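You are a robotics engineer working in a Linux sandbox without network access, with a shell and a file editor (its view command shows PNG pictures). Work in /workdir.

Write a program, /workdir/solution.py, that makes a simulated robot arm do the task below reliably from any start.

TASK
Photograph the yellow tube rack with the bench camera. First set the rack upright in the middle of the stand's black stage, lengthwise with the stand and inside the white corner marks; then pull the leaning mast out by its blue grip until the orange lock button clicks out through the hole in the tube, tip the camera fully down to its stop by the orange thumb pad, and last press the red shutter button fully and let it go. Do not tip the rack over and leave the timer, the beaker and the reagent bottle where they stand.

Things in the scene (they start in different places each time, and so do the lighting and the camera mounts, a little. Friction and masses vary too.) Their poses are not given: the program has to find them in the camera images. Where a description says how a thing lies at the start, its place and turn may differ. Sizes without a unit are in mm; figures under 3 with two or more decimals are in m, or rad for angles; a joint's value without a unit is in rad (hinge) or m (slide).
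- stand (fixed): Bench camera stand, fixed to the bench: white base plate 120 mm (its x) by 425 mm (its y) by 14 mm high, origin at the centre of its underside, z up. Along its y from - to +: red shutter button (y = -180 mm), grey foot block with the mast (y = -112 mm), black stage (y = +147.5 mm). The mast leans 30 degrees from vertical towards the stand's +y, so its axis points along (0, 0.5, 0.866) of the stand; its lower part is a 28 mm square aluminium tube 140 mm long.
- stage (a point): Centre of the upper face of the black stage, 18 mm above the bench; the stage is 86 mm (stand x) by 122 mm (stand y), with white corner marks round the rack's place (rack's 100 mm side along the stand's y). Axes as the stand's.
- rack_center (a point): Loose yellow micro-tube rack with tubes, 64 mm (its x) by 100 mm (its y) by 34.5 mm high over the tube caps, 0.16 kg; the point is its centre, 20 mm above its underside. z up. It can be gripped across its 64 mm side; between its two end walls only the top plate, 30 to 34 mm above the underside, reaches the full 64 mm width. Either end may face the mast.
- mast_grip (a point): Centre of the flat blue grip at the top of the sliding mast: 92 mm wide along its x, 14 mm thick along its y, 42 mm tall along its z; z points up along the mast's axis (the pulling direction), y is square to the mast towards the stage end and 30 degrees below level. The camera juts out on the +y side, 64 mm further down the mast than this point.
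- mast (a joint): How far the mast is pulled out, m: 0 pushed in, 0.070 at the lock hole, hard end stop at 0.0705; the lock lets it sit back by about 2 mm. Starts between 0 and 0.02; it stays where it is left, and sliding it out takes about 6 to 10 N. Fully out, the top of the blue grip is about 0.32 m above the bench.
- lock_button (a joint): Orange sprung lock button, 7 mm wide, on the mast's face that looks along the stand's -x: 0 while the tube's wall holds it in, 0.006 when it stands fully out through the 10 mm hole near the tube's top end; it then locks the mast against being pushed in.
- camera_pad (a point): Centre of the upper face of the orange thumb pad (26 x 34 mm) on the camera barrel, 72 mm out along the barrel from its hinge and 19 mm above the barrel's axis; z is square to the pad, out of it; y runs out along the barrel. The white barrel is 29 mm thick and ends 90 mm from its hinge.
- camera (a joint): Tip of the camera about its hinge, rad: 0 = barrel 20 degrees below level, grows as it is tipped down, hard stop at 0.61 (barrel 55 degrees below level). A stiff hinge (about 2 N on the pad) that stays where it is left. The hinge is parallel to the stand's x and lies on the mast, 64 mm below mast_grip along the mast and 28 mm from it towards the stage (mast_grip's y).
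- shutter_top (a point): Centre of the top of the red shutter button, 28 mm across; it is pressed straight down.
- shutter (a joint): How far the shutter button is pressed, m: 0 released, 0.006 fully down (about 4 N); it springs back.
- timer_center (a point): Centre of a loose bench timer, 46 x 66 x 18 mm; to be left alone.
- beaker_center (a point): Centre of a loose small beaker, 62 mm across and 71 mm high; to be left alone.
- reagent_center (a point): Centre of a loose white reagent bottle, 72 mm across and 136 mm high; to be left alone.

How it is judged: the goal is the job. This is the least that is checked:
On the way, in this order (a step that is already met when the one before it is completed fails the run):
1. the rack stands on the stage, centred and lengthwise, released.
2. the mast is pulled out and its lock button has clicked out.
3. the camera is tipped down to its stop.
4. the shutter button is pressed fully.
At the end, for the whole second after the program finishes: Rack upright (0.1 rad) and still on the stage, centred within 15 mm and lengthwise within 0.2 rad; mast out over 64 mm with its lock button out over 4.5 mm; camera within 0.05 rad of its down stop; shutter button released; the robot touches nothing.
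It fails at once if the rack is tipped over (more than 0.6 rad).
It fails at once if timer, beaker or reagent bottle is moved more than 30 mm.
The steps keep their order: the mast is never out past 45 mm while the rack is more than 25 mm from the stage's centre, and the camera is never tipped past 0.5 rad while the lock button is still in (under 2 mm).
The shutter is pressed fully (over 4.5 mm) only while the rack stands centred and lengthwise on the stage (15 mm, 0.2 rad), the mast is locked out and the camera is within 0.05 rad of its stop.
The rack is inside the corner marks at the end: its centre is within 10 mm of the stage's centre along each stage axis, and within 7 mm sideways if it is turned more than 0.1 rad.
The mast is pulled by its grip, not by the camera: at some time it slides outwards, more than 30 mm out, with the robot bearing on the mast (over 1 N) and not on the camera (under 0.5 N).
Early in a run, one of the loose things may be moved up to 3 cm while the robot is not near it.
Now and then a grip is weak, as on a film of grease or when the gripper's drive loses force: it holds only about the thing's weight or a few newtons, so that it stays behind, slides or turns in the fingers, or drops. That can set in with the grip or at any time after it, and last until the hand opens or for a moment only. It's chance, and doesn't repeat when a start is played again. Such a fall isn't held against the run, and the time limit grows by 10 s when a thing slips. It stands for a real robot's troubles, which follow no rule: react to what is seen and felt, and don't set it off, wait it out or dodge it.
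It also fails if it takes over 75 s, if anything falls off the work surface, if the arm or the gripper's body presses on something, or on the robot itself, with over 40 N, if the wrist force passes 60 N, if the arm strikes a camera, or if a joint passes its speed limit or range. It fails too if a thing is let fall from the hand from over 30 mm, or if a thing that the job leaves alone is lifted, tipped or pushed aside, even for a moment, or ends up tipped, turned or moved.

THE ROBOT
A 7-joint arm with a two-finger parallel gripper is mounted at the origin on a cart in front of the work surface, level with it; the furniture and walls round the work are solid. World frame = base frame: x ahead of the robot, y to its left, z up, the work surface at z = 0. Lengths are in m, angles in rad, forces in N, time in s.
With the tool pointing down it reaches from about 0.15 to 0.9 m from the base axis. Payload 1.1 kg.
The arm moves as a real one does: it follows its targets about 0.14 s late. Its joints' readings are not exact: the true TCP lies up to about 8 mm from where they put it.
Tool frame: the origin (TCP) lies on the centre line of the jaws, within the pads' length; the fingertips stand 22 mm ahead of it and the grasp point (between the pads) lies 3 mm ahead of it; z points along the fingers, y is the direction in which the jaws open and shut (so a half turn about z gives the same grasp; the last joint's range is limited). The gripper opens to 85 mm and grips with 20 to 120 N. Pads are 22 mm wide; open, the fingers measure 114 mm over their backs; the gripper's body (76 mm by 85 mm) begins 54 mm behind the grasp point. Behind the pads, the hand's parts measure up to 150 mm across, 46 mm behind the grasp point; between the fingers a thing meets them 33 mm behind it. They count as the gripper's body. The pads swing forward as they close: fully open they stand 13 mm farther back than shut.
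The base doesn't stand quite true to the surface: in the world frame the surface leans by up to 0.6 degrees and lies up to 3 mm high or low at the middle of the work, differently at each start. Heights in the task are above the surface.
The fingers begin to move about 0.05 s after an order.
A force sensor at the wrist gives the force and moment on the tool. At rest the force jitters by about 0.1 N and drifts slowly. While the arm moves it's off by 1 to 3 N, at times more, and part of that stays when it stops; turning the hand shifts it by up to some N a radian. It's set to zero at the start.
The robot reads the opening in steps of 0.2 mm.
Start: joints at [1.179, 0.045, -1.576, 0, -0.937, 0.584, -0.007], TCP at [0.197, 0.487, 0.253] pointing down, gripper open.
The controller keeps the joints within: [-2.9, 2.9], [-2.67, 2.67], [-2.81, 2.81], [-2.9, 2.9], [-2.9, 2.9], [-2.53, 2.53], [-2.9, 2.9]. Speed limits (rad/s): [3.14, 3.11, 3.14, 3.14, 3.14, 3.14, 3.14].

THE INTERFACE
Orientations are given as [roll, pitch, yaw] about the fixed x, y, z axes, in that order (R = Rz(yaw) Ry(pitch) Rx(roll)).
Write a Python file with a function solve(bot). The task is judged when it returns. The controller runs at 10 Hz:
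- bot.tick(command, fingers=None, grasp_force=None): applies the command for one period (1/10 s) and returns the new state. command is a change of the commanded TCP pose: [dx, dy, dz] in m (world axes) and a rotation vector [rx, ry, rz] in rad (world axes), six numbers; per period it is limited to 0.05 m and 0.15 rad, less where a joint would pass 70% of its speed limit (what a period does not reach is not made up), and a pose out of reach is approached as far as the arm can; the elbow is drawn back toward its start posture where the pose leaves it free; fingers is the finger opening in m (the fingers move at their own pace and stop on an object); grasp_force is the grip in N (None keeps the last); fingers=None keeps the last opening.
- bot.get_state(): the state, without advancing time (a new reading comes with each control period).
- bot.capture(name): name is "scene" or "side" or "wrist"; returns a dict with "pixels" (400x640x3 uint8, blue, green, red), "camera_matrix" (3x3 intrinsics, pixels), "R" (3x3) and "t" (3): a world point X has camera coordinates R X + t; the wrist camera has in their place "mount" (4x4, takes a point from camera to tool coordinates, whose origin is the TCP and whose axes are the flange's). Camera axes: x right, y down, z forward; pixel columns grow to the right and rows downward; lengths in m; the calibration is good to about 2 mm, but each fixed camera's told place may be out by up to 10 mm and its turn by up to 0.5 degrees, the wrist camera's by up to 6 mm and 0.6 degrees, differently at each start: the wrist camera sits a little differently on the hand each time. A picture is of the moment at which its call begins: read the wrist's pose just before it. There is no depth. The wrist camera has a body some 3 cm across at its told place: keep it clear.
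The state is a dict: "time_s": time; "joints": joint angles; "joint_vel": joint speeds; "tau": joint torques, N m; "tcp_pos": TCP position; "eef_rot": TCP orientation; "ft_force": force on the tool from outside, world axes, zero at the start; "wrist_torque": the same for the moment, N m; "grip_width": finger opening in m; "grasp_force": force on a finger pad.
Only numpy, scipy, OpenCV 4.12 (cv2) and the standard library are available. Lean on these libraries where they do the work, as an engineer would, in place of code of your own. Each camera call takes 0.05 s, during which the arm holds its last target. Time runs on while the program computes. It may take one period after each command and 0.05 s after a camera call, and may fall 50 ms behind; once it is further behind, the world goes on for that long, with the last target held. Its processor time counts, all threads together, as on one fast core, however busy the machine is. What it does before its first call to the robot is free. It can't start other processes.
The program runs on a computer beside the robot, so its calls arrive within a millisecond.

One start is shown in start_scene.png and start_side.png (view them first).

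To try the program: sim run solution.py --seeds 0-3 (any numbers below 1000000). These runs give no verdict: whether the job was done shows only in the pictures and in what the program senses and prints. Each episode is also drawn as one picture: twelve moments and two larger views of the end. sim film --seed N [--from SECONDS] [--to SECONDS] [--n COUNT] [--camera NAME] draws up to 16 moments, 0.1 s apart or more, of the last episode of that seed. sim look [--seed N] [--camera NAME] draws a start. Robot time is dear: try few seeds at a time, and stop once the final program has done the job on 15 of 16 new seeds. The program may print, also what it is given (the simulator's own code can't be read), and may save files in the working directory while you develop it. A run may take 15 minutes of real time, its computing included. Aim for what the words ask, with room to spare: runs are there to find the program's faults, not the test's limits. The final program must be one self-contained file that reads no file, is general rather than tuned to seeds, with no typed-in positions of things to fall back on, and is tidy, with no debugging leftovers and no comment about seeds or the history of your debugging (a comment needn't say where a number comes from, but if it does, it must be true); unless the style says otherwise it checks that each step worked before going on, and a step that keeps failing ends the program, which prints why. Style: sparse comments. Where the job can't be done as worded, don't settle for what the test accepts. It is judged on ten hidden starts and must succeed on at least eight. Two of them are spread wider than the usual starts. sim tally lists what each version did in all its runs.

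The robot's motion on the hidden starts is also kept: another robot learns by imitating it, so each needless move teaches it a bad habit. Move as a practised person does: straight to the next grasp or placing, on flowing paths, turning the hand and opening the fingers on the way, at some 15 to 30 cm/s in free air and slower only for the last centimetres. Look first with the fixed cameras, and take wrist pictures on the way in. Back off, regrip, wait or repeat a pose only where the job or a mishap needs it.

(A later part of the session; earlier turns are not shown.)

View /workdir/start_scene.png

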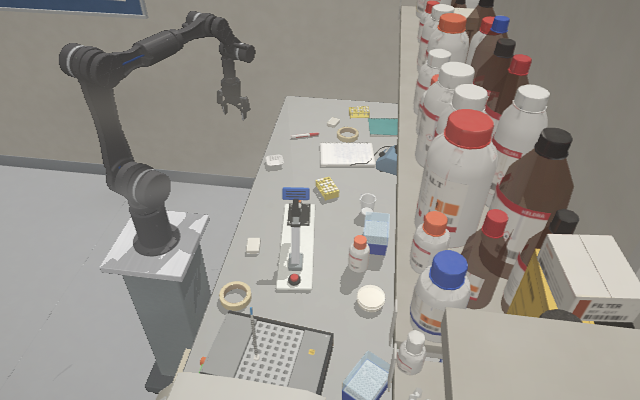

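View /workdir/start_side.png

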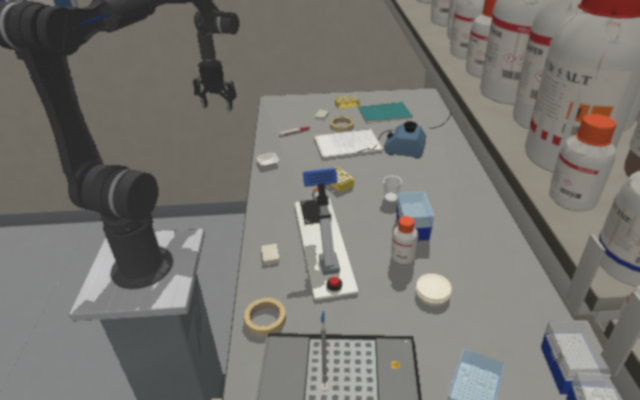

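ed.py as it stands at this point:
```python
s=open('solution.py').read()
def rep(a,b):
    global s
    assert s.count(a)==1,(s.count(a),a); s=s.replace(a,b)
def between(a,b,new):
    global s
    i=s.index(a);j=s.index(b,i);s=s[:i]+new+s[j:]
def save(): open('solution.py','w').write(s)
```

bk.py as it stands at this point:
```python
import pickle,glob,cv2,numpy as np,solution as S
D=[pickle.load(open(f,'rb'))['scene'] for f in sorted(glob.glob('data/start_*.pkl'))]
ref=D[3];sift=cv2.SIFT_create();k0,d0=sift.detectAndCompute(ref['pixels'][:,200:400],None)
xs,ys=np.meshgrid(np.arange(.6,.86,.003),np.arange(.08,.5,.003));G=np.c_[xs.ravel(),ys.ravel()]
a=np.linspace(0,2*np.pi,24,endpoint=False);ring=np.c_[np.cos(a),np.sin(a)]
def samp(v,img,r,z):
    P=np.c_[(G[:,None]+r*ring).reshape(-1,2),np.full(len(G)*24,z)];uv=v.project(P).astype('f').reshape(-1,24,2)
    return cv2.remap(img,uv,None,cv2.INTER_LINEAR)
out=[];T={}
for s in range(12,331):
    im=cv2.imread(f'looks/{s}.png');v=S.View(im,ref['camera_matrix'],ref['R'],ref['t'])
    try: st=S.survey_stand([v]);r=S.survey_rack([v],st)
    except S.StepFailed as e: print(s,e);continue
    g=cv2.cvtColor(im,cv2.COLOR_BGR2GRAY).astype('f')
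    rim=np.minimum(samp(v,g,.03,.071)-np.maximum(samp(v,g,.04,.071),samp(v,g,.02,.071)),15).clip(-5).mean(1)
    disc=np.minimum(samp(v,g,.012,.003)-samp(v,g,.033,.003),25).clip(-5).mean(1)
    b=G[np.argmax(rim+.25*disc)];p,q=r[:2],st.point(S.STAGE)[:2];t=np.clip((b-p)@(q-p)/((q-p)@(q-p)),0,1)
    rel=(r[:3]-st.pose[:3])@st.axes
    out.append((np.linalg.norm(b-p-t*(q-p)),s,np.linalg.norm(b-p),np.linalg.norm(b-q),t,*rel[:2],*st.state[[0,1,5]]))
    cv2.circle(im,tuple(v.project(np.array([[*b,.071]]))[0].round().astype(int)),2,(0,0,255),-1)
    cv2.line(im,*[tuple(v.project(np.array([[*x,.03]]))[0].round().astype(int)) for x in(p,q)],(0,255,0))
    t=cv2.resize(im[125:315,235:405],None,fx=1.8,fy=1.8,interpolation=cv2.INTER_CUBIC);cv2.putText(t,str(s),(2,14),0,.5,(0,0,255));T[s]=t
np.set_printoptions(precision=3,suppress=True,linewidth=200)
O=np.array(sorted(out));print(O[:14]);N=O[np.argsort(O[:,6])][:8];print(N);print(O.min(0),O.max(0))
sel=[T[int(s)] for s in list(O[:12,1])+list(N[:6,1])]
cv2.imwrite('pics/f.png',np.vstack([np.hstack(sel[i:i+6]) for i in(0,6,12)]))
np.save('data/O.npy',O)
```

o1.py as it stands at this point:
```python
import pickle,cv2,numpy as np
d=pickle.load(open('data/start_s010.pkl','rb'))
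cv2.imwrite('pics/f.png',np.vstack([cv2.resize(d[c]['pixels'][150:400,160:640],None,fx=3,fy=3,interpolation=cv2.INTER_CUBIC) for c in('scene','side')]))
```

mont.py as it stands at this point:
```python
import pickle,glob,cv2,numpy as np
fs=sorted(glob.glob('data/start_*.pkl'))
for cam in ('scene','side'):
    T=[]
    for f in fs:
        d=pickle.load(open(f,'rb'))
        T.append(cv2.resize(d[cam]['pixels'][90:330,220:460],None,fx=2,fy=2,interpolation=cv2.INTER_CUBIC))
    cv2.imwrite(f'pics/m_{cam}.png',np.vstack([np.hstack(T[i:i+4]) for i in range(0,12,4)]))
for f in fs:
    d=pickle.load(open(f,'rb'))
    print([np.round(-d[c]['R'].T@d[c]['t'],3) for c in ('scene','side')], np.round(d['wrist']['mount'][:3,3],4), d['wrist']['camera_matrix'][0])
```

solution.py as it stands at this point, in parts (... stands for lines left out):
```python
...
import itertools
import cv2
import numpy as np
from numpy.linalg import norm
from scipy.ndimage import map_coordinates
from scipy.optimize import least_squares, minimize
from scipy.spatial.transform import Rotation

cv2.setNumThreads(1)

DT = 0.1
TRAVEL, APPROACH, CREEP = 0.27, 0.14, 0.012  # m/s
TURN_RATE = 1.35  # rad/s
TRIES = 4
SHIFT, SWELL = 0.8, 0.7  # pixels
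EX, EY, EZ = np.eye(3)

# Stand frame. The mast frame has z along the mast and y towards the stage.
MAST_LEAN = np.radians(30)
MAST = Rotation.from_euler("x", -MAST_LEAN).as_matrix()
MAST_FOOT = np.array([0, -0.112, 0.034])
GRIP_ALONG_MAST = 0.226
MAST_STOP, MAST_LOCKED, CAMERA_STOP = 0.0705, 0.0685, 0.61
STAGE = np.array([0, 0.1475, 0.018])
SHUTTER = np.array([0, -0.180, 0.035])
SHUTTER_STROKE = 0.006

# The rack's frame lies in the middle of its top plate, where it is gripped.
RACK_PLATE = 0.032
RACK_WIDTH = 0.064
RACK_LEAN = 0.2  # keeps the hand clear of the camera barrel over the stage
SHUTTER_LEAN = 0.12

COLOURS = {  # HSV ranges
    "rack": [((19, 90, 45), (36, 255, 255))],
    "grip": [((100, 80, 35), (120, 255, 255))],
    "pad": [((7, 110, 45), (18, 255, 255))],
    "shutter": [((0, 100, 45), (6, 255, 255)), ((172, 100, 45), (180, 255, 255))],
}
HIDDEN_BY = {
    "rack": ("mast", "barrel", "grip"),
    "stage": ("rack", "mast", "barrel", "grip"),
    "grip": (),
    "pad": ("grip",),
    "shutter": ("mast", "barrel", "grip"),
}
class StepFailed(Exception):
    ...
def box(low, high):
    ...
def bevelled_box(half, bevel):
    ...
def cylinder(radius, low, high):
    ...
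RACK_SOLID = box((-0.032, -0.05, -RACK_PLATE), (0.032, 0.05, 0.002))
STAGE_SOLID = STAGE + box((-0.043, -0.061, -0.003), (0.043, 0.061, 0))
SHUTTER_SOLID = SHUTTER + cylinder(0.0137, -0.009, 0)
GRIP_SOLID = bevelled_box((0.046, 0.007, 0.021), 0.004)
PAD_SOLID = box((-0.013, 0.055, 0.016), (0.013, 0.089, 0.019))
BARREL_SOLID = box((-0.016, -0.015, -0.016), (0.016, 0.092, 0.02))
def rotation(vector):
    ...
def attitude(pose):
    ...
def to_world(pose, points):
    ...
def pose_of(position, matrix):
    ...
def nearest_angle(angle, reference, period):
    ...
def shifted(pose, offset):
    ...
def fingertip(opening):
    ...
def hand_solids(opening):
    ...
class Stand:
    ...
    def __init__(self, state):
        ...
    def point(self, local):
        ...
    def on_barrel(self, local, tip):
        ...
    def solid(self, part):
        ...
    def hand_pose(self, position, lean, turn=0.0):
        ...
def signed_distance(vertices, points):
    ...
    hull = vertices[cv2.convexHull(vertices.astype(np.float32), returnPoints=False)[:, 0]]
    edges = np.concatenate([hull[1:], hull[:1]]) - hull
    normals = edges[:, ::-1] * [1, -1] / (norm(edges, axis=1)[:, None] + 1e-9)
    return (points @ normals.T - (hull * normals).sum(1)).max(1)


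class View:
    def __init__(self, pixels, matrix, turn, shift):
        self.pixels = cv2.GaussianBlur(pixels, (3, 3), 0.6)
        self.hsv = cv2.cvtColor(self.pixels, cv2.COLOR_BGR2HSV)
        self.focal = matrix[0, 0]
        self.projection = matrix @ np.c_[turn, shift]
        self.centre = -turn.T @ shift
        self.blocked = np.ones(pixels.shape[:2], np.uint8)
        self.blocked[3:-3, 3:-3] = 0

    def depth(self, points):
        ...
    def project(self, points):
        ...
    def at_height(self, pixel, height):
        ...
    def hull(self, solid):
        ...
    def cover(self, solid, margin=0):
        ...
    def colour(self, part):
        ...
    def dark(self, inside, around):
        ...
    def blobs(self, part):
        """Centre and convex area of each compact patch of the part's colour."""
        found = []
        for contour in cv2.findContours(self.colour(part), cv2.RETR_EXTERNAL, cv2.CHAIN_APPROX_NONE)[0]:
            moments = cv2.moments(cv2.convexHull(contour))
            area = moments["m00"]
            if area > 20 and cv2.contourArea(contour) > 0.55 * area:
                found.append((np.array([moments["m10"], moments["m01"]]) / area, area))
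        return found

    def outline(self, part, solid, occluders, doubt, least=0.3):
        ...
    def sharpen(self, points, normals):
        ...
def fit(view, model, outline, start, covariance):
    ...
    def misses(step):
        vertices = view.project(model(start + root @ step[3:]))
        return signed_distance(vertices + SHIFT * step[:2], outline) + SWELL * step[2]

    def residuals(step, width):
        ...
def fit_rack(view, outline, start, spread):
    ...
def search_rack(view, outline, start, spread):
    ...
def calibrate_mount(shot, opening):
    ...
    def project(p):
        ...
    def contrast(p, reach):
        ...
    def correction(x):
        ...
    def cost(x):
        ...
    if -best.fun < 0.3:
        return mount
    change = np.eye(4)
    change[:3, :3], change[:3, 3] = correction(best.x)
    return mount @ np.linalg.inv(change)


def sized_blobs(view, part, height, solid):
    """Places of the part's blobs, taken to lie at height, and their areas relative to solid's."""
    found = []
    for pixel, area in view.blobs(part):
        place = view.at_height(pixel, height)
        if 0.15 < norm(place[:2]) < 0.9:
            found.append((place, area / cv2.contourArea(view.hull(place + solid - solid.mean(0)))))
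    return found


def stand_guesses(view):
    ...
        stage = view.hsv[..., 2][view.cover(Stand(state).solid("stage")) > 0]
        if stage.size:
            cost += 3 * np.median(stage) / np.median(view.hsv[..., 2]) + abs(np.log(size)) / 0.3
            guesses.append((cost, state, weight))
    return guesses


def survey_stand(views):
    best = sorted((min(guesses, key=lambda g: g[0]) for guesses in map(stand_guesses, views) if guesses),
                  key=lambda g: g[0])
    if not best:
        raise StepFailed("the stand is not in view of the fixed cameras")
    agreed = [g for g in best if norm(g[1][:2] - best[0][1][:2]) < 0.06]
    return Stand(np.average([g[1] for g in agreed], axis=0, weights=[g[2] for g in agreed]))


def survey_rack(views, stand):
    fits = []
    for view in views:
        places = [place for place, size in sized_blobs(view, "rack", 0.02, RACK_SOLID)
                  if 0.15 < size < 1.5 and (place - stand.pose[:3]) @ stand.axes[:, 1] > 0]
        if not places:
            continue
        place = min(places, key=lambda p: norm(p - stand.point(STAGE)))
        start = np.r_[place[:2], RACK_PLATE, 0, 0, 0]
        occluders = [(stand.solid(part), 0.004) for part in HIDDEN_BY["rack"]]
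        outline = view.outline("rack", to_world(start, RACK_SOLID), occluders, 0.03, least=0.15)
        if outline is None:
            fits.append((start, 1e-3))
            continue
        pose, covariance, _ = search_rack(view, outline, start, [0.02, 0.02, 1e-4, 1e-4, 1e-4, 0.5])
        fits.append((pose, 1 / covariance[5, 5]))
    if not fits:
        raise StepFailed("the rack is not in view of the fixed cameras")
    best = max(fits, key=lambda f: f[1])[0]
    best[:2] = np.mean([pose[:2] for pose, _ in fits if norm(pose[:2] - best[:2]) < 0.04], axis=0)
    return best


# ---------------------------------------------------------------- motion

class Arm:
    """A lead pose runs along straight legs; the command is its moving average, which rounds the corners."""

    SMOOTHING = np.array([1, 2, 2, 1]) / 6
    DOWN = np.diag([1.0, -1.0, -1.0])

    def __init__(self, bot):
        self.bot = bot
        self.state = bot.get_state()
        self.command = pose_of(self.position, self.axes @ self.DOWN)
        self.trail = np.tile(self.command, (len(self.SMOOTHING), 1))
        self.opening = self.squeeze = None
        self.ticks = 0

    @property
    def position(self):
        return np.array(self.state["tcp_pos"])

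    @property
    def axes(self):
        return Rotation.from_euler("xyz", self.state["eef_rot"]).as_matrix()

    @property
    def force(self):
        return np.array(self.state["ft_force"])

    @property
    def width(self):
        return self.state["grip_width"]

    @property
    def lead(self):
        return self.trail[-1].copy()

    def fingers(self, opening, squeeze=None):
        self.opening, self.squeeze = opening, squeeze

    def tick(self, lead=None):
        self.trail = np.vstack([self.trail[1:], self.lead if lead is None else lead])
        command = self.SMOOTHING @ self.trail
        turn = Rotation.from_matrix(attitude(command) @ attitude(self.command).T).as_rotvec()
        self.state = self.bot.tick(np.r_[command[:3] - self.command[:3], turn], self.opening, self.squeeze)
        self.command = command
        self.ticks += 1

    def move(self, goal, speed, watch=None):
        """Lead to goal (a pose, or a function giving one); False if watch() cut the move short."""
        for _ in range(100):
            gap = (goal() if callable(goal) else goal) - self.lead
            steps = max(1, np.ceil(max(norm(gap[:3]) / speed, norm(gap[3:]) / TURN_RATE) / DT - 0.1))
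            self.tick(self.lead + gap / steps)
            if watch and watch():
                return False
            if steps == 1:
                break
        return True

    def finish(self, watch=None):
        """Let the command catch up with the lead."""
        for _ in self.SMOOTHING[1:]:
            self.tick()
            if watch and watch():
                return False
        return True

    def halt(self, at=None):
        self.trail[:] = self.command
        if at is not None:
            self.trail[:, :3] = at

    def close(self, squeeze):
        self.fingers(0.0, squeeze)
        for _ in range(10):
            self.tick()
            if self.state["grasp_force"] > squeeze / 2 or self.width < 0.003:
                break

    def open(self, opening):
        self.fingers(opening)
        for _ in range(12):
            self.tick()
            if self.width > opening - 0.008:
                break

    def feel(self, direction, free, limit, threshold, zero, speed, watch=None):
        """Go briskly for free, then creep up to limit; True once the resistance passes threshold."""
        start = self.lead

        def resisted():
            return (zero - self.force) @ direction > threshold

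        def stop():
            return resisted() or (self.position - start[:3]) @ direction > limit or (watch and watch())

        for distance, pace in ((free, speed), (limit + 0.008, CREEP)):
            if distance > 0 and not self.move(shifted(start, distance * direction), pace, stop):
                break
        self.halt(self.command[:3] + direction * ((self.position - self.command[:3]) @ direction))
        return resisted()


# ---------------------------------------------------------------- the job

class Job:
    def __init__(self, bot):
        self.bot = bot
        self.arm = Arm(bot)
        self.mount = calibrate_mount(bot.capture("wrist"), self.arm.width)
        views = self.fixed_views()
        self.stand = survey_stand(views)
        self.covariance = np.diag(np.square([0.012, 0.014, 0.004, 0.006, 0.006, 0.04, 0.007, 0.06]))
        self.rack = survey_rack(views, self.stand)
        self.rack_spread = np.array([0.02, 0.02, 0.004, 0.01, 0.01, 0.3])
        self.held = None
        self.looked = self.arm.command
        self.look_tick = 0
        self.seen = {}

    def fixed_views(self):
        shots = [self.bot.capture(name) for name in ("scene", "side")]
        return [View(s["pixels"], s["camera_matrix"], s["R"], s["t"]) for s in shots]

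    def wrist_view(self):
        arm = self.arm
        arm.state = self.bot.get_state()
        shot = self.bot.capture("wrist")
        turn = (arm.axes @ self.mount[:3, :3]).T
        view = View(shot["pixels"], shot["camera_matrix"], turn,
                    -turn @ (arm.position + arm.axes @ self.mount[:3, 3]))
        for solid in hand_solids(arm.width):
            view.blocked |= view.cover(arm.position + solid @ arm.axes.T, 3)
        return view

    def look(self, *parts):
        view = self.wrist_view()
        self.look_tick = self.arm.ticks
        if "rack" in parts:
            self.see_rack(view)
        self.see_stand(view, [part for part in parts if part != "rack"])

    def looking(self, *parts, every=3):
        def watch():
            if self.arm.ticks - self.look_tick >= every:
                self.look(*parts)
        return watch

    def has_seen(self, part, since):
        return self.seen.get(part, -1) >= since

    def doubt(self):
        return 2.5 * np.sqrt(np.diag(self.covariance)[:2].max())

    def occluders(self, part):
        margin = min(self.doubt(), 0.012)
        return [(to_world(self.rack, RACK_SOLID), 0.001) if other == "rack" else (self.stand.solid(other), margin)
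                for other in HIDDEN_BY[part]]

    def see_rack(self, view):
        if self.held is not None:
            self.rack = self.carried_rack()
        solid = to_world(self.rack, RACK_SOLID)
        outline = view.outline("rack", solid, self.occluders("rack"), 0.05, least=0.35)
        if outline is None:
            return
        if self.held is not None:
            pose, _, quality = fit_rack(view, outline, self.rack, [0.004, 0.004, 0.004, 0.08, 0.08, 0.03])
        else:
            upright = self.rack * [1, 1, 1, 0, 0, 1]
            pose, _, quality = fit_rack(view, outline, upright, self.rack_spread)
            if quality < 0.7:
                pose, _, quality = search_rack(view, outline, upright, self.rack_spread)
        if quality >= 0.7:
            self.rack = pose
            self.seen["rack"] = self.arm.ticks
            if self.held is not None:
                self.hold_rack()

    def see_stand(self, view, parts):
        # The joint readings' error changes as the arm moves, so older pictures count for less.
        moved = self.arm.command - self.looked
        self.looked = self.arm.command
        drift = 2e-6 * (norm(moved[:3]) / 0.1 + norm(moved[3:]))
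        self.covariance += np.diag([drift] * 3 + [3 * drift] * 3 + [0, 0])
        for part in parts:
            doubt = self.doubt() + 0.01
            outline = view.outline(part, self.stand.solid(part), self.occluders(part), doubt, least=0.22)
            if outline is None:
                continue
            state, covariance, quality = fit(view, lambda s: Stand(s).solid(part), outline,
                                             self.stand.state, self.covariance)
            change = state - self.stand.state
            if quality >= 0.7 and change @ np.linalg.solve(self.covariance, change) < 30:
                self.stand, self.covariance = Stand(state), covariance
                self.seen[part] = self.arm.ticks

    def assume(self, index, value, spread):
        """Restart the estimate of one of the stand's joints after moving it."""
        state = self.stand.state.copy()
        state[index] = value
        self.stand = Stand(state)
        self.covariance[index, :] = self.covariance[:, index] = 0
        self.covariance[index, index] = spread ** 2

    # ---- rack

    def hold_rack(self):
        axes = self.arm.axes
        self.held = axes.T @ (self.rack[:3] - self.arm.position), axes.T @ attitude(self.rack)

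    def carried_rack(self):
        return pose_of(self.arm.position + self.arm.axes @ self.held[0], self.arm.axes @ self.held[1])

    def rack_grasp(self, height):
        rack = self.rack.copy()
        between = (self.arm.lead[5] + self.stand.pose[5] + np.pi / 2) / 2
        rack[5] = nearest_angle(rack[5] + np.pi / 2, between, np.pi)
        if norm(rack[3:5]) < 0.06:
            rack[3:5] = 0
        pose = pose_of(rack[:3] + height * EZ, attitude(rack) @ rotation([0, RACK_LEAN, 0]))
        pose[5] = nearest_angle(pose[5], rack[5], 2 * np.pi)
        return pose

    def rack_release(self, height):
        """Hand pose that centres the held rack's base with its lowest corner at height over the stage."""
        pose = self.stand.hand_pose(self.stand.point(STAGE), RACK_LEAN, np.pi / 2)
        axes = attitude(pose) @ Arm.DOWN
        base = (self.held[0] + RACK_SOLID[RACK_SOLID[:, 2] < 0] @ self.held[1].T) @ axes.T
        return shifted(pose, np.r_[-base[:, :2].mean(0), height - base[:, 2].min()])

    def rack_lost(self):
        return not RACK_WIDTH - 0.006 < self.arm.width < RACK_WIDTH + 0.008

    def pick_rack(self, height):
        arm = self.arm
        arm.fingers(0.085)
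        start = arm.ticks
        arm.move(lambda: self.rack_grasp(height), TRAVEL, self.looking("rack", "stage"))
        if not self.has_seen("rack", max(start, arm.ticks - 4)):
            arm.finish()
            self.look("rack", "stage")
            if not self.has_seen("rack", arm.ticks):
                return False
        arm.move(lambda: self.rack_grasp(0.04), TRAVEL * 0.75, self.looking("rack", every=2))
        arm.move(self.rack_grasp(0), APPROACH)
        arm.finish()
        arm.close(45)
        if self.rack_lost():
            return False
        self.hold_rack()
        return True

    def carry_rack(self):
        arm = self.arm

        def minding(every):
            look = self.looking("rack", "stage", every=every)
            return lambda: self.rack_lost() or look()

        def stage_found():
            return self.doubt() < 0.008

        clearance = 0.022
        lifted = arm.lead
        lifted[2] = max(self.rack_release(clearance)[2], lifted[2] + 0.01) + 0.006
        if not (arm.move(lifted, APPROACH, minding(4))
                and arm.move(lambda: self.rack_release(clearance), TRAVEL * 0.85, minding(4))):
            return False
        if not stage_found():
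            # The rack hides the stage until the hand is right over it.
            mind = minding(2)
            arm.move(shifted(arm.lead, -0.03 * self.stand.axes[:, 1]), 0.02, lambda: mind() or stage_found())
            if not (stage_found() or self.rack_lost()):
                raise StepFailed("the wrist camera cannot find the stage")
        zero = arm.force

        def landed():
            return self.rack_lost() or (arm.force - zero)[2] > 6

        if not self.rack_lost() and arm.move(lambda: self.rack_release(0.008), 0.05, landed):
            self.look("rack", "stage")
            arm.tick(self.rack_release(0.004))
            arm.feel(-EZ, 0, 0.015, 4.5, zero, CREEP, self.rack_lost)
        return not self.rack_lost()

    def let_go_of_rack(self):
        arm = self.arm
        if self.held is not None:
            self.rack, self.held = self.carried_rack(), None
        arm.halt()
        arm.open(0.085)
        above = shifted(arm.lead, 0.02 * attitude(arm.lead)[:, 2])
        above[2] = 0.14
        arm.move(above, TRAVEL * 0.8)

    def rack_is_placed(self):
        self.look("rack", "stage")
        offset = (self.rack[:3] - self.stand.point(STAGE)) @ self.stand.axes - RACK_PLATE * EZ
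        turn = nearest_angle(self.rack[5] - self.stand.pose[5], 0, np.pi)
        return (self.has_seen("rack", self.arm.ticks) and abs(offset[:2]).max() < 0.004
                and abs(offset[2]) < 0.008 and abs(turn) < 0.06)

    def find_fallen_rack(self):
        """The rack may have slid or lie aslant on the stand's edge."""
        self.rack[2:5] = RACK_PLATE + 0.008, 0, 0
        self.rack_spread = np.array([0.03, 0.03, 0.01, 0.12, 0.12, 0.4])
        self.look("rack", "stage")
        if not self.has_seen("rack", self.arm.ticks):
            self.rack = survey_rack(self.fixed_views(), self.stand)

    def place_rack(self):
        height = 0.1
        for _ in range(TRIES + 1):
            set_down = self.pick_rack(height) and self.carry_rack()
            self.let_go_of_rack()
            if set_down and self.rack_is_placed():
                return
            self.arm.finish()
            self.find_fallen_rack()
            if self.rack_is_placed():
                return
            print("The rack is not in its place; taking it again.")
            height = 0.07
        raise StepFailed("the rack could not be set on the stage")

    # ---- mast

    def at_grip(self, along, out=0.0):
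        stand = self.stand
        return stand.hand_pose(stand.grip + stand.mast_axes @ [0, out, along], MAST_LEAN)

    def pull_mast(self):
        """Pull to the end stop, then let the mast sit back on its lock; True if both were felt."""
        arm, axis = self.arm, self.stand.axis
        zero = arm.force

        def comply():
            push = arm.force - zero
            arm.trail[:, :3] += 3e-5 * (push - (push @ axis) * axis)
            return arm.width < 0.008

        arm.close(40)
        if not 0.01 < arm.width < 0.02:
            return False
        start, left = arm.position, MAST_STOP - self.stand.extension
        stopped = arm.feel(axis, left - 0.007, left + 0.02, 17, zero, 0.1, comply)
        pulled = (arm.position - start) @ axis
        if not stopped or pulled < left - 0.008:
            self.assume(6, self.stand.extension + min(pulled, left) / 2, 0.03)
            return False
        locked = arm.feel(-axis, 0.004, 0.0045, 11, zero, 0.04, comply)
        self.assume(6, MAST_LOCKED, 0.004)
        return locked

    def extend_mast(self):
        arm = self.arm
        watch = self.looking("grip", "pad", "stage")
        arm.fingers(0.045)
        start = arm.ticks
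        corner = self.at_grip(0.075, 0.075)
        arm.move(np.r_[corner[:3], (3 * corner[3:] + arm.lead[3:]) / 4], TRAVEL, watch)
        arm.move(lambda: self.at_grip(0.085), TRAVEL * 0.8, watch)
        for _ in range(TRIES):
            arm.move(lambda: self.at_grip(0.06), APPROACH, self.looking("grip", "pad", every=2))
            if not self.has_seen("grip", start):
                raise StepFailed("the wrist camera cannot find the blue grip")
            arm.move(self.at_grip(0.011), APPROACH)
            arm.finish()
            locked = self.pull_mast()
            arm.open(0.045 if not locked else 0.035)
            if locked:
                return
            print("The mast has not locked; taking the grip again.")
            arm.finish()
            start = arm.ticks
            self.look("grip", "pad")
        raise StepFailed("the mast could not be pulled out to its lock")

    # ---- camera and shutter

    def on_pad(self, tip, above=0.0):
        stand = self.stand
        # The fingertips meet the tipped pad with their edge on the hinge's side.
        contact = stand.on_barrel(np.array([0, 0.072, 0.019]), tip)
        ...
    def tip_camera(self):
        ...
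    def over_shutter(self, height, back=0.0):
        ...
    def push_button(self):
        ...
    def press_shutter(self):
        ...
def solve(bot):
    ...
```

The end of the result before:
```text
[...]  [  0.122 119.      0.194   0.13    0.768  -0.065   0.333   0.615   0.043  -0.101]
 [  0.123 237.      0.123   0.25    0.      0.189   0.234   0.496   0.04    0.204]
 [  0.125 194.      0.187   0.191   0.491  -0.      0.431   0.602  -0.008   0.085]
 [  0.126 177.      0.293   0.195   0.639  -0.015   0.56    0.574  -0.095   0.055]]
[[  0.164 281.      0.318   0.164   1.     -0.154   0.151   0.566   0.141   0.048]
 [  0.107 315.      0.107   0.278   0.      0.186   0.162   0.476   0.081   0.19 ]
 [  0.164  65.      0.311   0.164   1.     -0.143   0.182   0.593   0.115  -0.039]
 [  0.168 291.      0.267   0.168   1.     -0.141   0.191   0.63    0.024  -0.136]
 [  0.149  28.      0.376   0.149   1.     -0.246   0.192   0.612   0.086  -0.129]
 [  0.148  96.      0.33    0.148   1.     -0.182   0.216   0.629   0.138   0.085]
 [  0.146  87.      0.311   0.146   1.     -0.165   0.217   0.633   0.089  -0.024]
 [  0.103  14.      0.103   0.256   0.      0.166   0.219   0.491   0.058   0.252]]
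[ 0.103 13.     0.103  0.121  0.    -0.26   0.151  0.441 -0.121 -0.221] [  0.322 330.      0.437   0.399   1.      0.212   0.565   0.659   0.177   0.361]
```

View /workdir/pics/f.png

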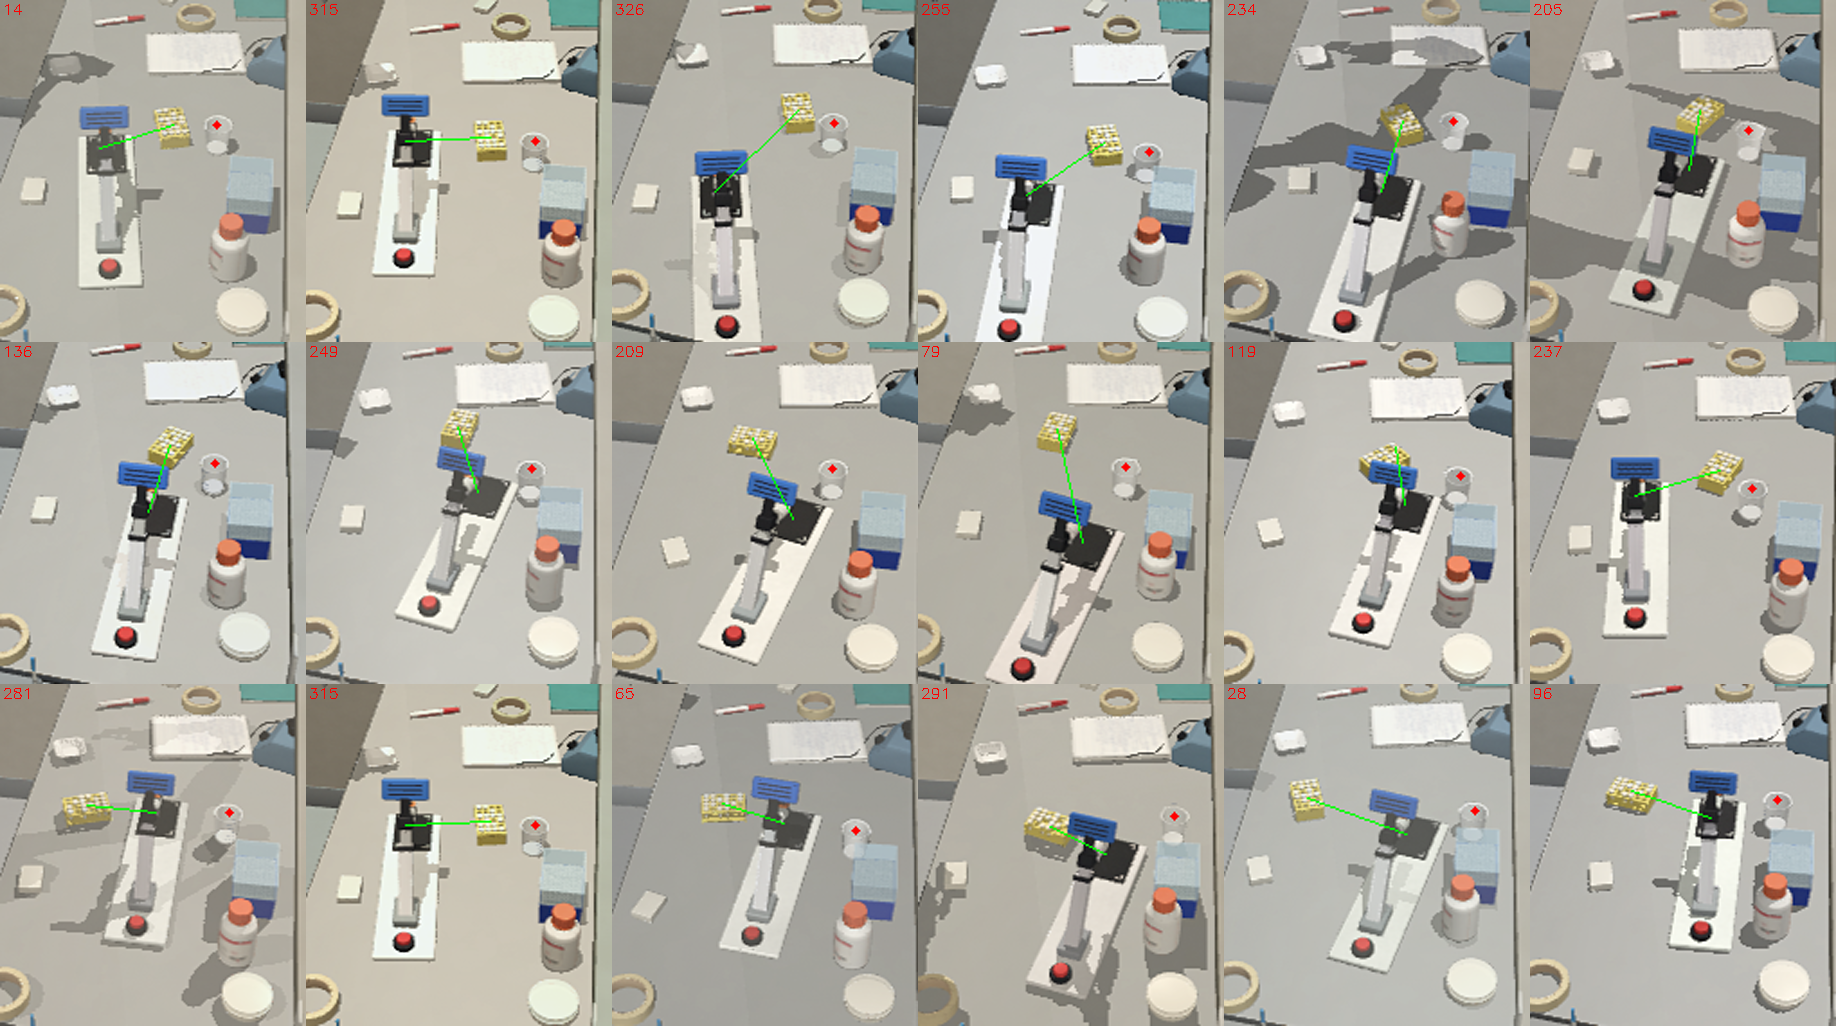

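```bash
cd /workdir; for s in 12 37 48 60 61 76 80 105 135 151 157 169 181 191 192 253 261 263 265 311 319 324; do f=$(sim look --seed $s --camera side| sed 's/picture: //'); mv $f looks/side$s.png; done
cat > c2.py <<'E'
import pickle,glob,cv2,numpy as np,solution as S
d=pickle.load(open('data/start_s003.pkl','rb'));T=[]
for s in (12,37,48,60,61,76,80,105,135,151,157,169,181,191,192,253,261,263,265,311,319,324):
    row=[]
    for cam,f in(('scene',f'looks/{s}.png'),('side',f'looks/side{s}.png')):
        c=d[cam];im=cv2.imread(f);v=S.View(im,c['camera_matrix'],c['R'],c['t']);o=im//2
        o[v.colour('rack')>0]=(0,255,255);o[v.colour('grip')>0]=(255,100,0);o[v.colour('shutter')>0]=(0,0,255)
        x=250 if cam=='scene' else 265
        row+=[im[135:300,x:x+120],o[135:300,x:x+120]]
    t=np.hstack(row);cv2.putText(t,str(s),(2,14),0,.5,(0,0,255));T.append(t)
T+=[T[0]*0]*2
cv2.imwrite('pics/f.png',np.vstack([np.hstack(T[i:i+4]) for i in range(0,24,4)]))
E
python3 c2.py
```

View /workdir/pics/f.png

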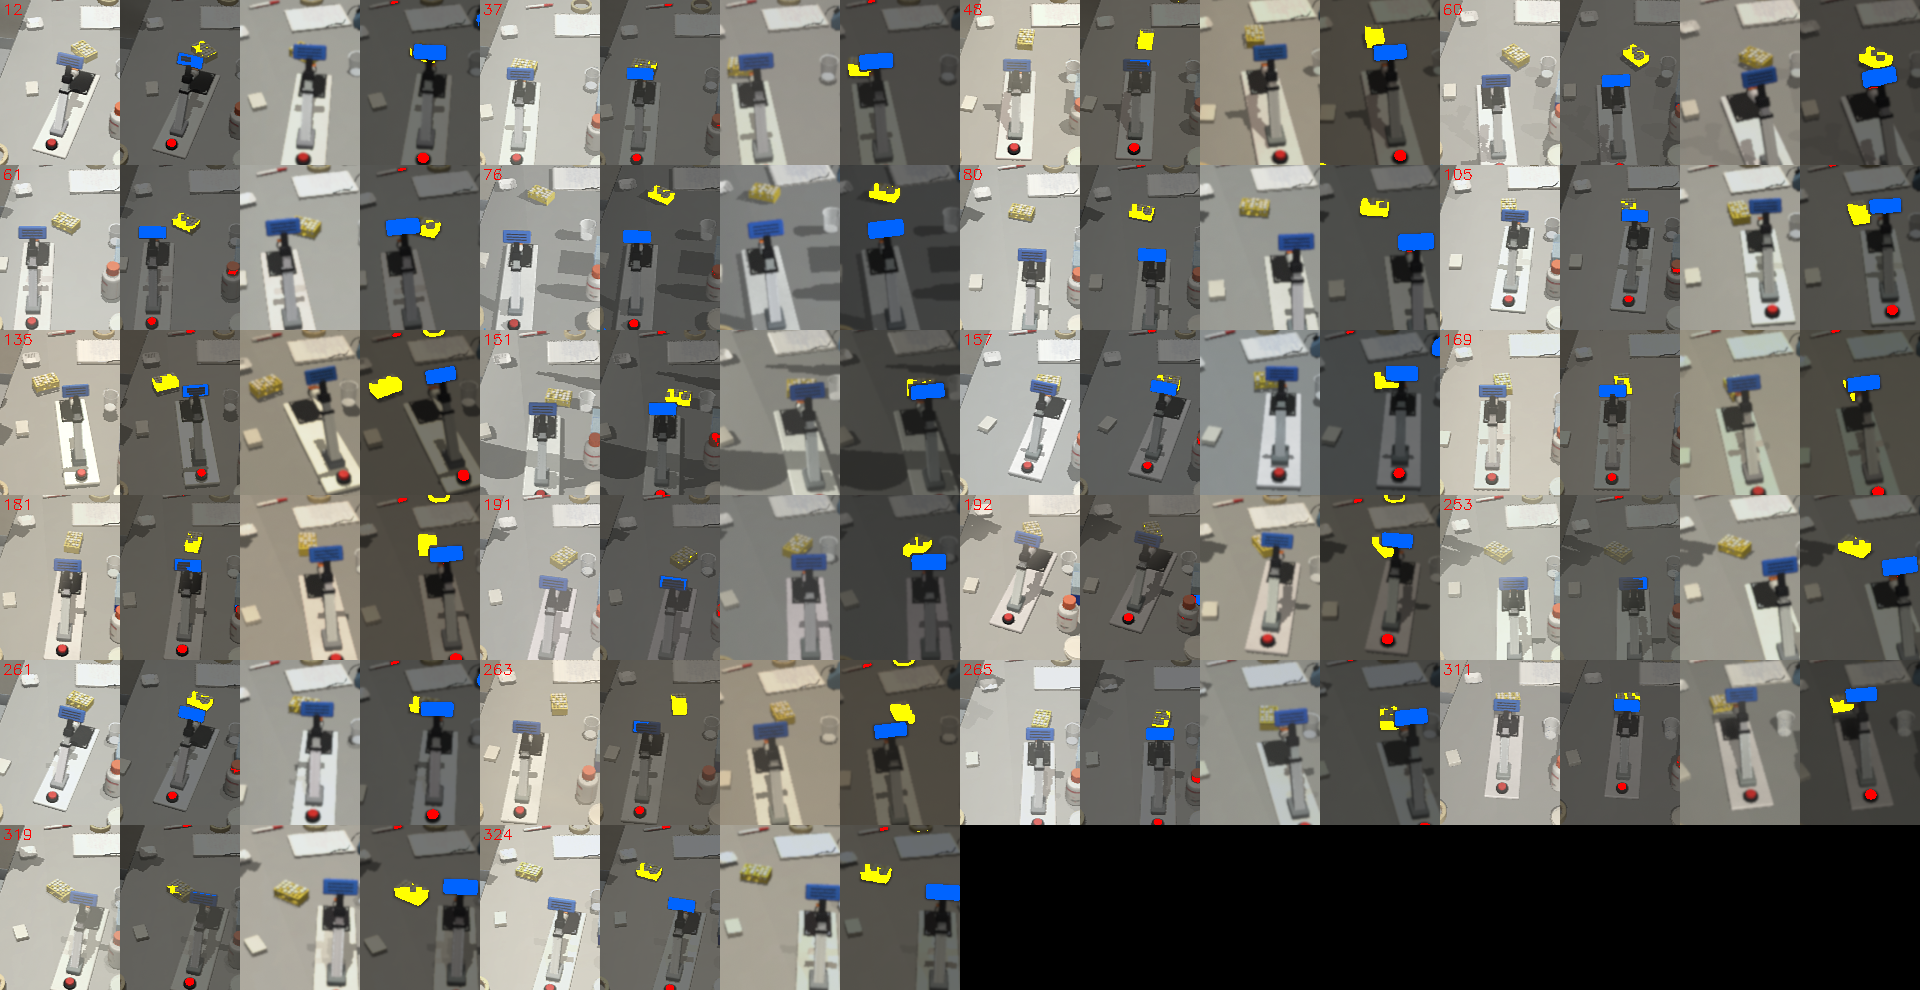

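```bash
cd /workdir; for s in $(seq 12 211); do f=$(sim look --seed $s --camera wrist| sed 's/picture: //'); mv $f looks/wrist$s.png; [ -f looks/side$s.png ] || { f=$(sim look --seed $s --camera side| sed 's/picture: //'); mv $f looks/side$s.png; }; done
cat > c3.py <<'E'
import cv2,numpy as np,pickle,solution as S
R=[];d=pickle.load(open('data/start_s003.pkl','rb'))['wrist']
for s in range(12,212):
    im=cv2.imread(f'looks/wrist{s}.png');b=cv2.GaussianBlur(im,(3,3),.6);h=cv2.cvtColor(b,cv2.COLOR_BGR2HSV)
    bench=h[150:270,440:520].reshape(-1,3);roi=h[:280,530:].reshape(-1,3);y=roi[(roi[:,0]>17)&(roi[:,0]<38)&(roi[:,1]>max(75,np.median(bench[:,1])+25))]
    M=S.calibrate_mount(dict(d,pixels=im),.0855);e=(np.linalg.inv(M)@d['mount'])[:3,3]*1e3
    R.append((s,np.percentile(b[::4,::4],1),*np.median(bench,0),np.percentile(bench[:,1],40),*(np.r_[np.percentile(y[:,0],[5,95]),np.percentile(y[:,1],[30,70])] if len(y)>1500 else [np.nan]*4),np.linalg.norm(e)))
R=np.array(R);np.set_printoptions(precision=0,suppress=True,linewidth=200)
print('seed black bH bS bV bS yH5 yH95 yS30 yS70 mount');print(np.nanpercentile(R,[0,2,50,98,100],axis=0))
sel=list(R[np.argsort(-R[:,1])[:4],0])+list(R[np.argsort(-R[:,3])[:4],0])+list(R[np.argsort(R[:,8])[:4],0])+list(R[np.argsort(R[:,4])[:4],0]);print(sel);print(R[np.argsort(R[:,-1])][[0,1,2,-3,-2,-1]])
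T=[cv2.resize(cv2.imread(f'looks/wrist{int(s)}.png'),None,fx=.7,fy=.7) for s in sel]
cv2.imwrite('pics/f.png',np.vstack([np.hstack(T[i:i+4]) for i in range(0,16,4)]))
E
python3 c3.py
```

View /workdir/pics/f.png

```text
seed black bH bS bV bS yH5 yH95 yS30 yS70 mount
[[ 12.  12.  19.   6.  95.   6.  21.  24. 125. 162.   2.]
 [ 16.  13.  20.  12. 113.  12.  22.  25. 144. 164.   2.]
 [112.  18.  23.  30. 188.  29.  23.  27. 173. 181.   5.]
 [207.  29.  34.  51. 218.  50.  25.  31. 182. 187.   7.]
 [211.  34.  79.  55. 230.  55.  25.  31. 183. 187.   7.]]
[np.float64(199.0), np.float64(104.0), np.float64(162.0), np.float64(108.0), np.float64(99.0), np.float64(43.0), np.float64(111.0), np.float64(17.0), np.float64(143.0), np.float64(91.0), np.float64(108.0), np.float64(178.0), np.float64(18.0), np.float64(128.0), np.float64(143.0), np.float64(121.0)]
[[211.  26.  24.  20. 178.  20.  24.  26. 173. 178.   2.]
 [106.  23.  23.  27. 191.  27.  nan  nan  nan  nan   2.]
 [ 73.  16.  22.  19. 186.  19.  24.  27. 171. 178.   2.]
 [138.  22.  23.  30. 196.  30.  24.  27. 175. 180.   7.]
 [115.  16.  23.  26. 212.  26.  24.  30. 168. 183.   7.]
 [119.  17.  26.  20. 182.  19.  nan  nan  nan  nan   7.]]
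```

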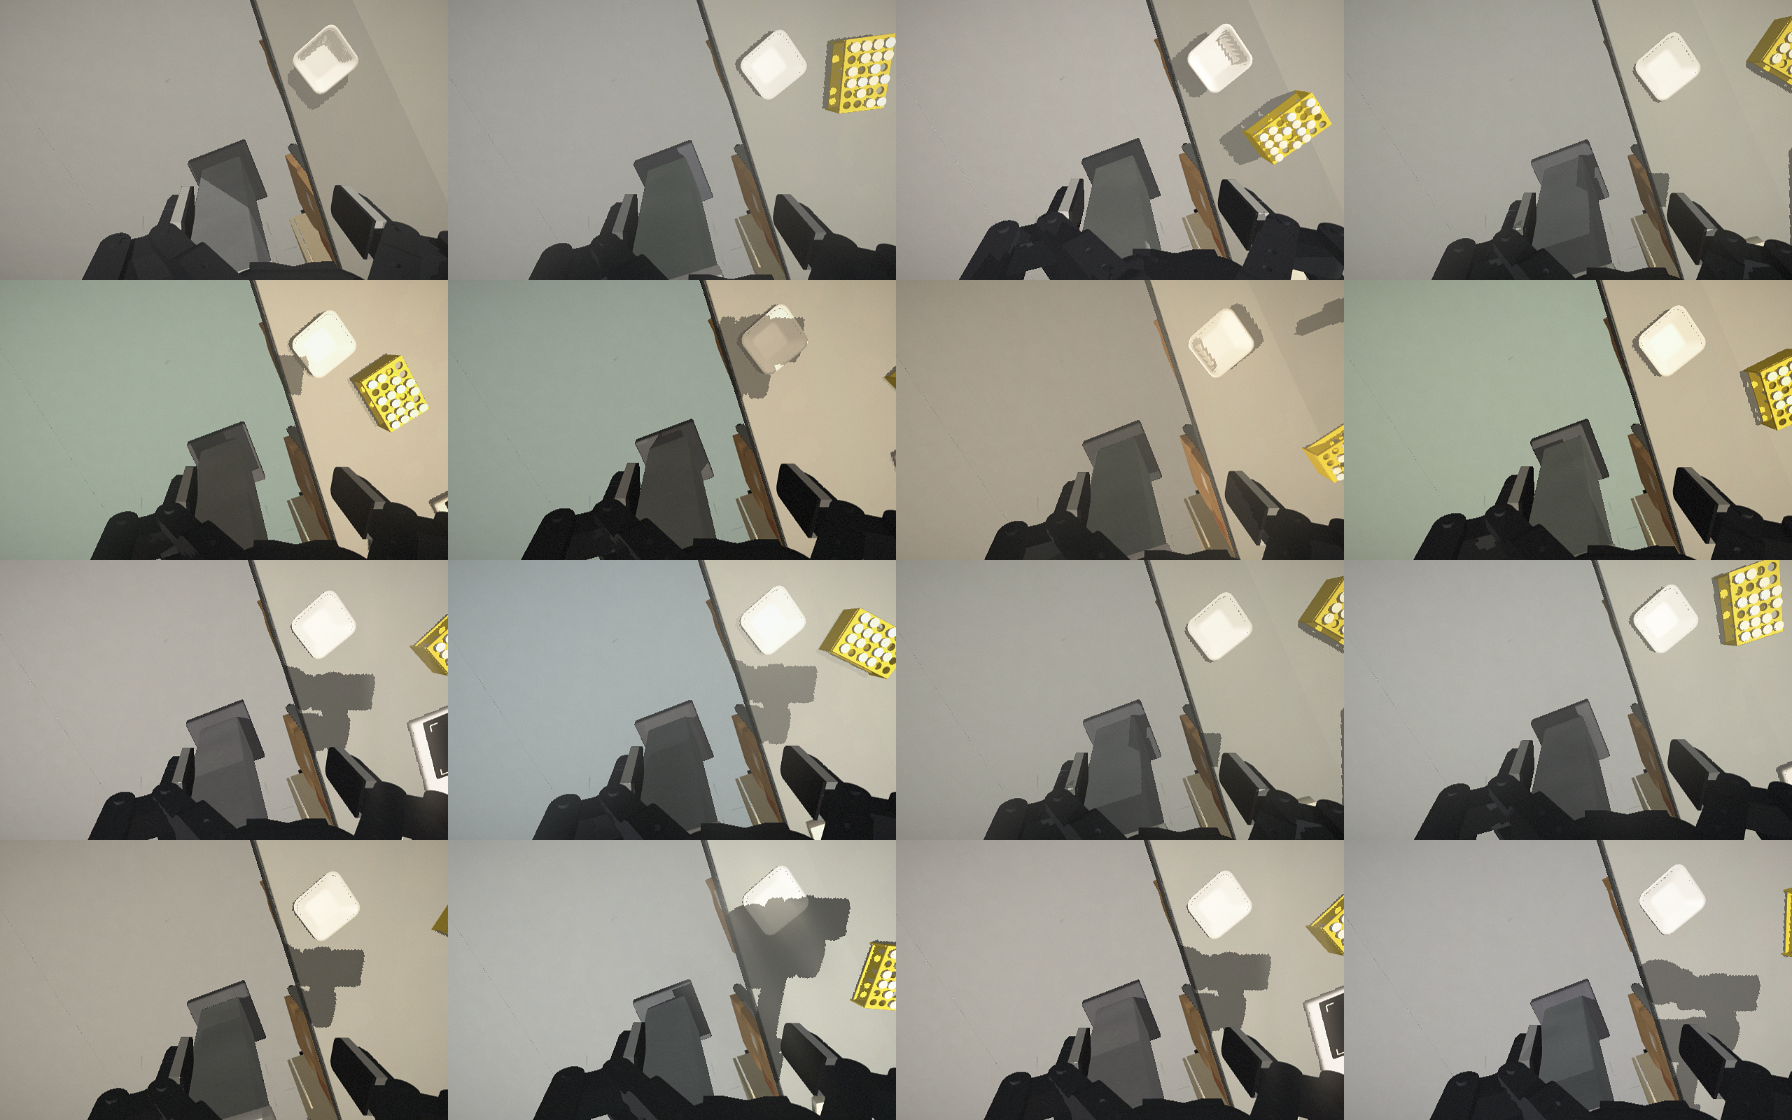

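```bash
cd /workdir; cat > ed7.py <<'E'
from ed import *
rep('SHIFT, SWELL = 0.8, 0.7  # pixels\n','')
rep('''    def __init__(self, pixels, matrix, turn, shift):
''','''    def __init__(self, pixels, matrix, turn, shift, smear=0.0):
        self.smear = smear
''')
rep('return signed_distance(vertices + SHIFT * step[:2], outline) + SWELL * step[2]','return signed_distance(vertices + (0.8 + view.smear) * step[:2], outline) + 0.7 * step[2]')
rep('''def sized_blobs(''','''def fixed_view(shot, vividness):
    """White-balance a fixed camera's picture on the bench in its middle and deepen its colours."""
    pixels = shot["pixels"]
    rows, columns = pixels.shape[:2]
    bench = np.median(pixels[rows // 3:-rows // 4:3, 2 * columns // 5:-2 * columns // 5:3], axis=(0, 1))
    mix = (vividness * np.eye(3) + (1 - vividness) / 3) * bench.mean() / bench
    return View(cv2.transform(pixels, mix), shot["camera_matrix"], shot["R"], shot["t"])


def sized_blobs(''')
between('def survey_stand(views)','    if not best:','''def survey_stand(shots):
    guesses = [stand_guesses(fixed_view(shot, 1.0)) + stand_guesses(fixed_view(shot, 1.7)) for shot in shots]
    best = sorted((min(found, key=lambda g: g[0]) for found in guesses if found), key=lambda g: g[0])
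''')
rep('''def survey_rack(views, stand):
    fits = []
    for view in views:
''','''def survey_rack(shots, stand):
    fits = []
    for view in (fixed_view(shot, 1.7) for shot in shots):
''')
rep('(place - stand.pose[:3]) @ stand.axes[:, 1] > 0]','(place - stand.pose[:3]) @ stand.axes[:, 1] > 0.05]')
rep('if area > 20 and cv2.contourArea(contour) > 0.55 * area:','if area > 20 and cv2.contourArea(contour) > 0.4 * area:')
rep('''        views = self.fixed_views()
        self.stand = survey_stand(views)''','''        shots = self.fixed_shots()
        self.stand = survey_stand(shots)''')
rep('survey_rack(views, self.stand)','survey_rack(shots, self.stand)')
rep('survey_rack(self.fixed_views(), self.stand)','survey_rack(self.fixed_shots(), self.stand)')
between('    def fixed_views(self)','    def wrist_view','''    def fixed_shots(self):
        return [self.bot.capture(name) for name in ("scene", "side")]

''')
rep('''                    -turn @ (arm.position + arm.axes @ self.mount[:3, 3]))''','''                    -turn @ (arm.position + arm.axes @ self.mount[:3, 3]),
                    smear=12 * norm(arm.velocity[:3]) + 1.5 * norm(arm.velocity[3:]))''')
rep('''        self.opening = self.squeeze = None
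''','''        self.velocity = np.zeros(6)
        self.opening = self.squeeze = None
''')
rep('''        self.command = command
        self.ticks''','''        self.velocity = (command - self.command) / DT
        self.command = command
        self.ticks''')
between('    def let_go_of_rack','        above = shifted','''    def let_go_of_rack(self):
        arm = self.arm
        arm.halt()
        if self.held is not None:
            self.rack, self.held = self.carried_rack(), None
            if self.rack_lost():
                # The fingers may have caught it lower down; it must not be dropped.
                arm.close(RACK_SQUEEZE)
                if arm.width > 0.02:
                    arm.feel(-EZ, 0, 0.05, 4.5, arm.force, CREEP)
        arm.open(0.085)
''')
rep('arm.close(45)','arm.close(RACK_SQUEEZE)')
rep('RACK_WIDTH = 0.064\n','RACK_WIDTH = 0.064\nRACK_SQUEEZE = 45\n')
between('''        arm.move(lambda: self.at_grip(0.085)''','    # ---- camera and shutter','''        arm.move(lambda: self.at_grip(0.085), TRAVEL * 0.8, watch)
        arm.move(lambda: self.at_grip(0.06), APPROACH, self.looking("grip", "pad", every=2))
        for _ in range(TRIES):
            if not self.has_seen("grip", start):
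                raise StepFailed("the wrist camera cannot find the blue grip")
            arm.move(self.at_grip(0.011), APPROACH)
            arm.tick()
            self.look("grip", "pad")
            arm.tick(self.at_grip(0.011))
            arm.tick()
            if self.pull_mast():
                arm.open(0.035)
                return
            print("The mast has not locked; taking the grip again.")
            arm.open(0.045)
            start = arm.ticks
            self.look("grip", "pad")
        raise StepFailed("the mast could not be pulled out to its lock")

''')
save()
E
python3 ed7.py
cat > c4.py <<'E'
import pickle,time,cv2,numpy as np,solution as S
np.set_printoptions(precision=3,suppress=True,linewidth=200)
d=pickle.load(open('data/start_s003.pkl','rb'));R=[];T=[]
import os
for s in range(12,331):
    if not os.path.exists(f'looks/side{s}.png'):continue
    res=[]
    for cam,f in(('scene',f'looks/{s}.png'),('side',f'looks/side{s}.png')):
        sh=dict(d[cam],pixels=cv2.imread(f))
        try:
            st=S.survey_stand([sh]);r=S.survey_rack([sh],st);res.append(np.r_[st.state[[0,1,5]],((r[:3]-st.pose[:3])@st.axes)[:2],r[5]-st.state[5]])
        except S.StepFailed as e:print(s,cam,e)
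    if len(res)==2:
        e=res[0]-res[1];e[5]=S.nearest_angle(e[5],0,np.pi);R.append(np.r_[s,e])
R=np.array(R);print(len(R),np.percentile(abs(R[:,1:]),[50,90,99],axis=0));print(R[(abs(R[:,1:3]).max(1)>.09)|(abs(R[:,3])>.1)|(abs(R[:,4:6]).max(1)>.045)])
import glob
for f in sorted(glob.glob('data/start_*.pkl')):
    d=pickle.load(open(f,'rb'));t=time.time();sh=[d['scene'],d['side']];st=S.survey_stand(sh);r=S.survey_rack(sh,st);t=time.time()-t
    g=f.replace('start_s0','run_s').replace('run_s0','run_s')
    if os.path.exists(g):
        L=pickle.load(open(g,'rb'))['looks'];tr=[l for l in L if l['held'] is not None and 'stage' in l['ok']][-1]['stand'];rr=L[3]['rack']
        print(f[-7:-4],(st.state-tr)[[0,1,5]],(r-rr)[:2],round(S.nearest_angle(r[5]-rr[5],0,np.pi),2),round(t,3))
E
python3 c4.py
```

```text
12 side the rack is not in view of the fixed cameras
39 side the rack is not in view of the fixed cameras
57 side the stand is not in view of the fixed cameras
78 side the rack is not in view of the fixed cameras
117 side the rack is not in view of the fixed cameras
137 side the rack is not in view of the fixed cameras
143 side the rack is not in view of the fixed cameras
151 side the rack is not in view of the fixed cameras
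169 side the rack is not in view of the fixed cameras
171 side the rack is not in view of the fixed cameras
173 side the rack is not in view of the fixed cameras
196 [[0.012 0.022 0.036 0.014 0.017 0.03 ]
 [0.031 0.05  0.085 0.031 0.041 0.901]
 [0.039 0.075 0.111 0.043 0.068 1.545]]
[[ 14.     -0.023   0.003   0.101   0.014  -0.013  -0.029]
 [ 22.     -0.033   0.031   0.016  -0.019   0.048  -0.059]
 [ 26.     -0.004   0.046   0.075   0.012   0.061  -0.021]
 [ 33.     -0.016  -0.003   0.105   0.012   0.008  -0.036]
 [ 63.     -0.003   0.023  -0.053  -0.045   0.017  -0.5  ]
 [ 64.     -0.028   0.017   0.09    0.041   0.049   0.265]
 [ 88.     -0.001   0.059   0.022  -0.001   0.053  -0.006]
 [ 94.      0.001   0.053   0.019  -0.028   0.048   0.018]
 [119.     -0.039  -0.007   0.093   0.039   0.051  -0.012]
 [128.     -0.022   0.014   0.12    0.019   0.018  -0.063]
 [131.     -0.015  -0.01   -0.017  -0.036  -0.062  -0.307]
 [136.     -0.035   0.05    0.125   0.016   0.037  -0.209]
 [159.     -0.029   0.08    0.11    0.004   0.056  -0.977]
 [178.     -0.      0.029  -0.063  -0.037   0.047   0.08 ]
 [192.     -0.031   0.075   0.032   0.019   0.069   1.401]
 [204.     -0.033   0.05    0.015  -0.014   0.056   0.067]
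 [206.     -0.005   0.043  -0.052  -0.047   0.035   0.07 ]
 [211.      0.007   0.059  -0.07   -0.037   0.068   0.057]
 [263.      0.004   0.057  -0.083  -0.025   0.067   0.149]
 [311.      0.012   0.029   0.009   0.035   0.078  -1.348]]
000 [ 0.001  0.013 -0.013] [-0.006  0.024] -0.0 0.05
001 [ 0.009  0.    -0.013] [0.003 0.005] 0.01 0.049
002 [0.002 0.015 0.003] [-0.017  0.016] -0.0 0.051
003 [ 0.002 -0.006  0.024] [ 0.002 -0.012] 0.04 0.051
004 [-0.005  0.007 -0.002] [-0.013  0.008] 0.01 0.056
005 [-0.001 -0.     0.002] [-0.006  0.007] -0.01 0.052
006 [ 0.008  0.013 -0.004] [0.003 0.014] 0.02 0.047
007 [-0.004  0.011 -0.003] [-0.006  0.019] -0.04 0.056
008 [ 0.01  -0.006 -0.01 ] [-0.01  -0.018] 0.01 0.06
014 [-0.005  0.007  0.02 ] [-0.003  0.007] -0.01 0.044
029 [0.006 0.005 0.005] [-0.006 -0.003] -0.0 0.058
037 [ 0.008  0.001 -0.009] [-0.003 -0.003] 0.02 0.056
057 [ 0.003 -0.008 -0.008] [ 0.001 -0.003] 0.03 0.052
```

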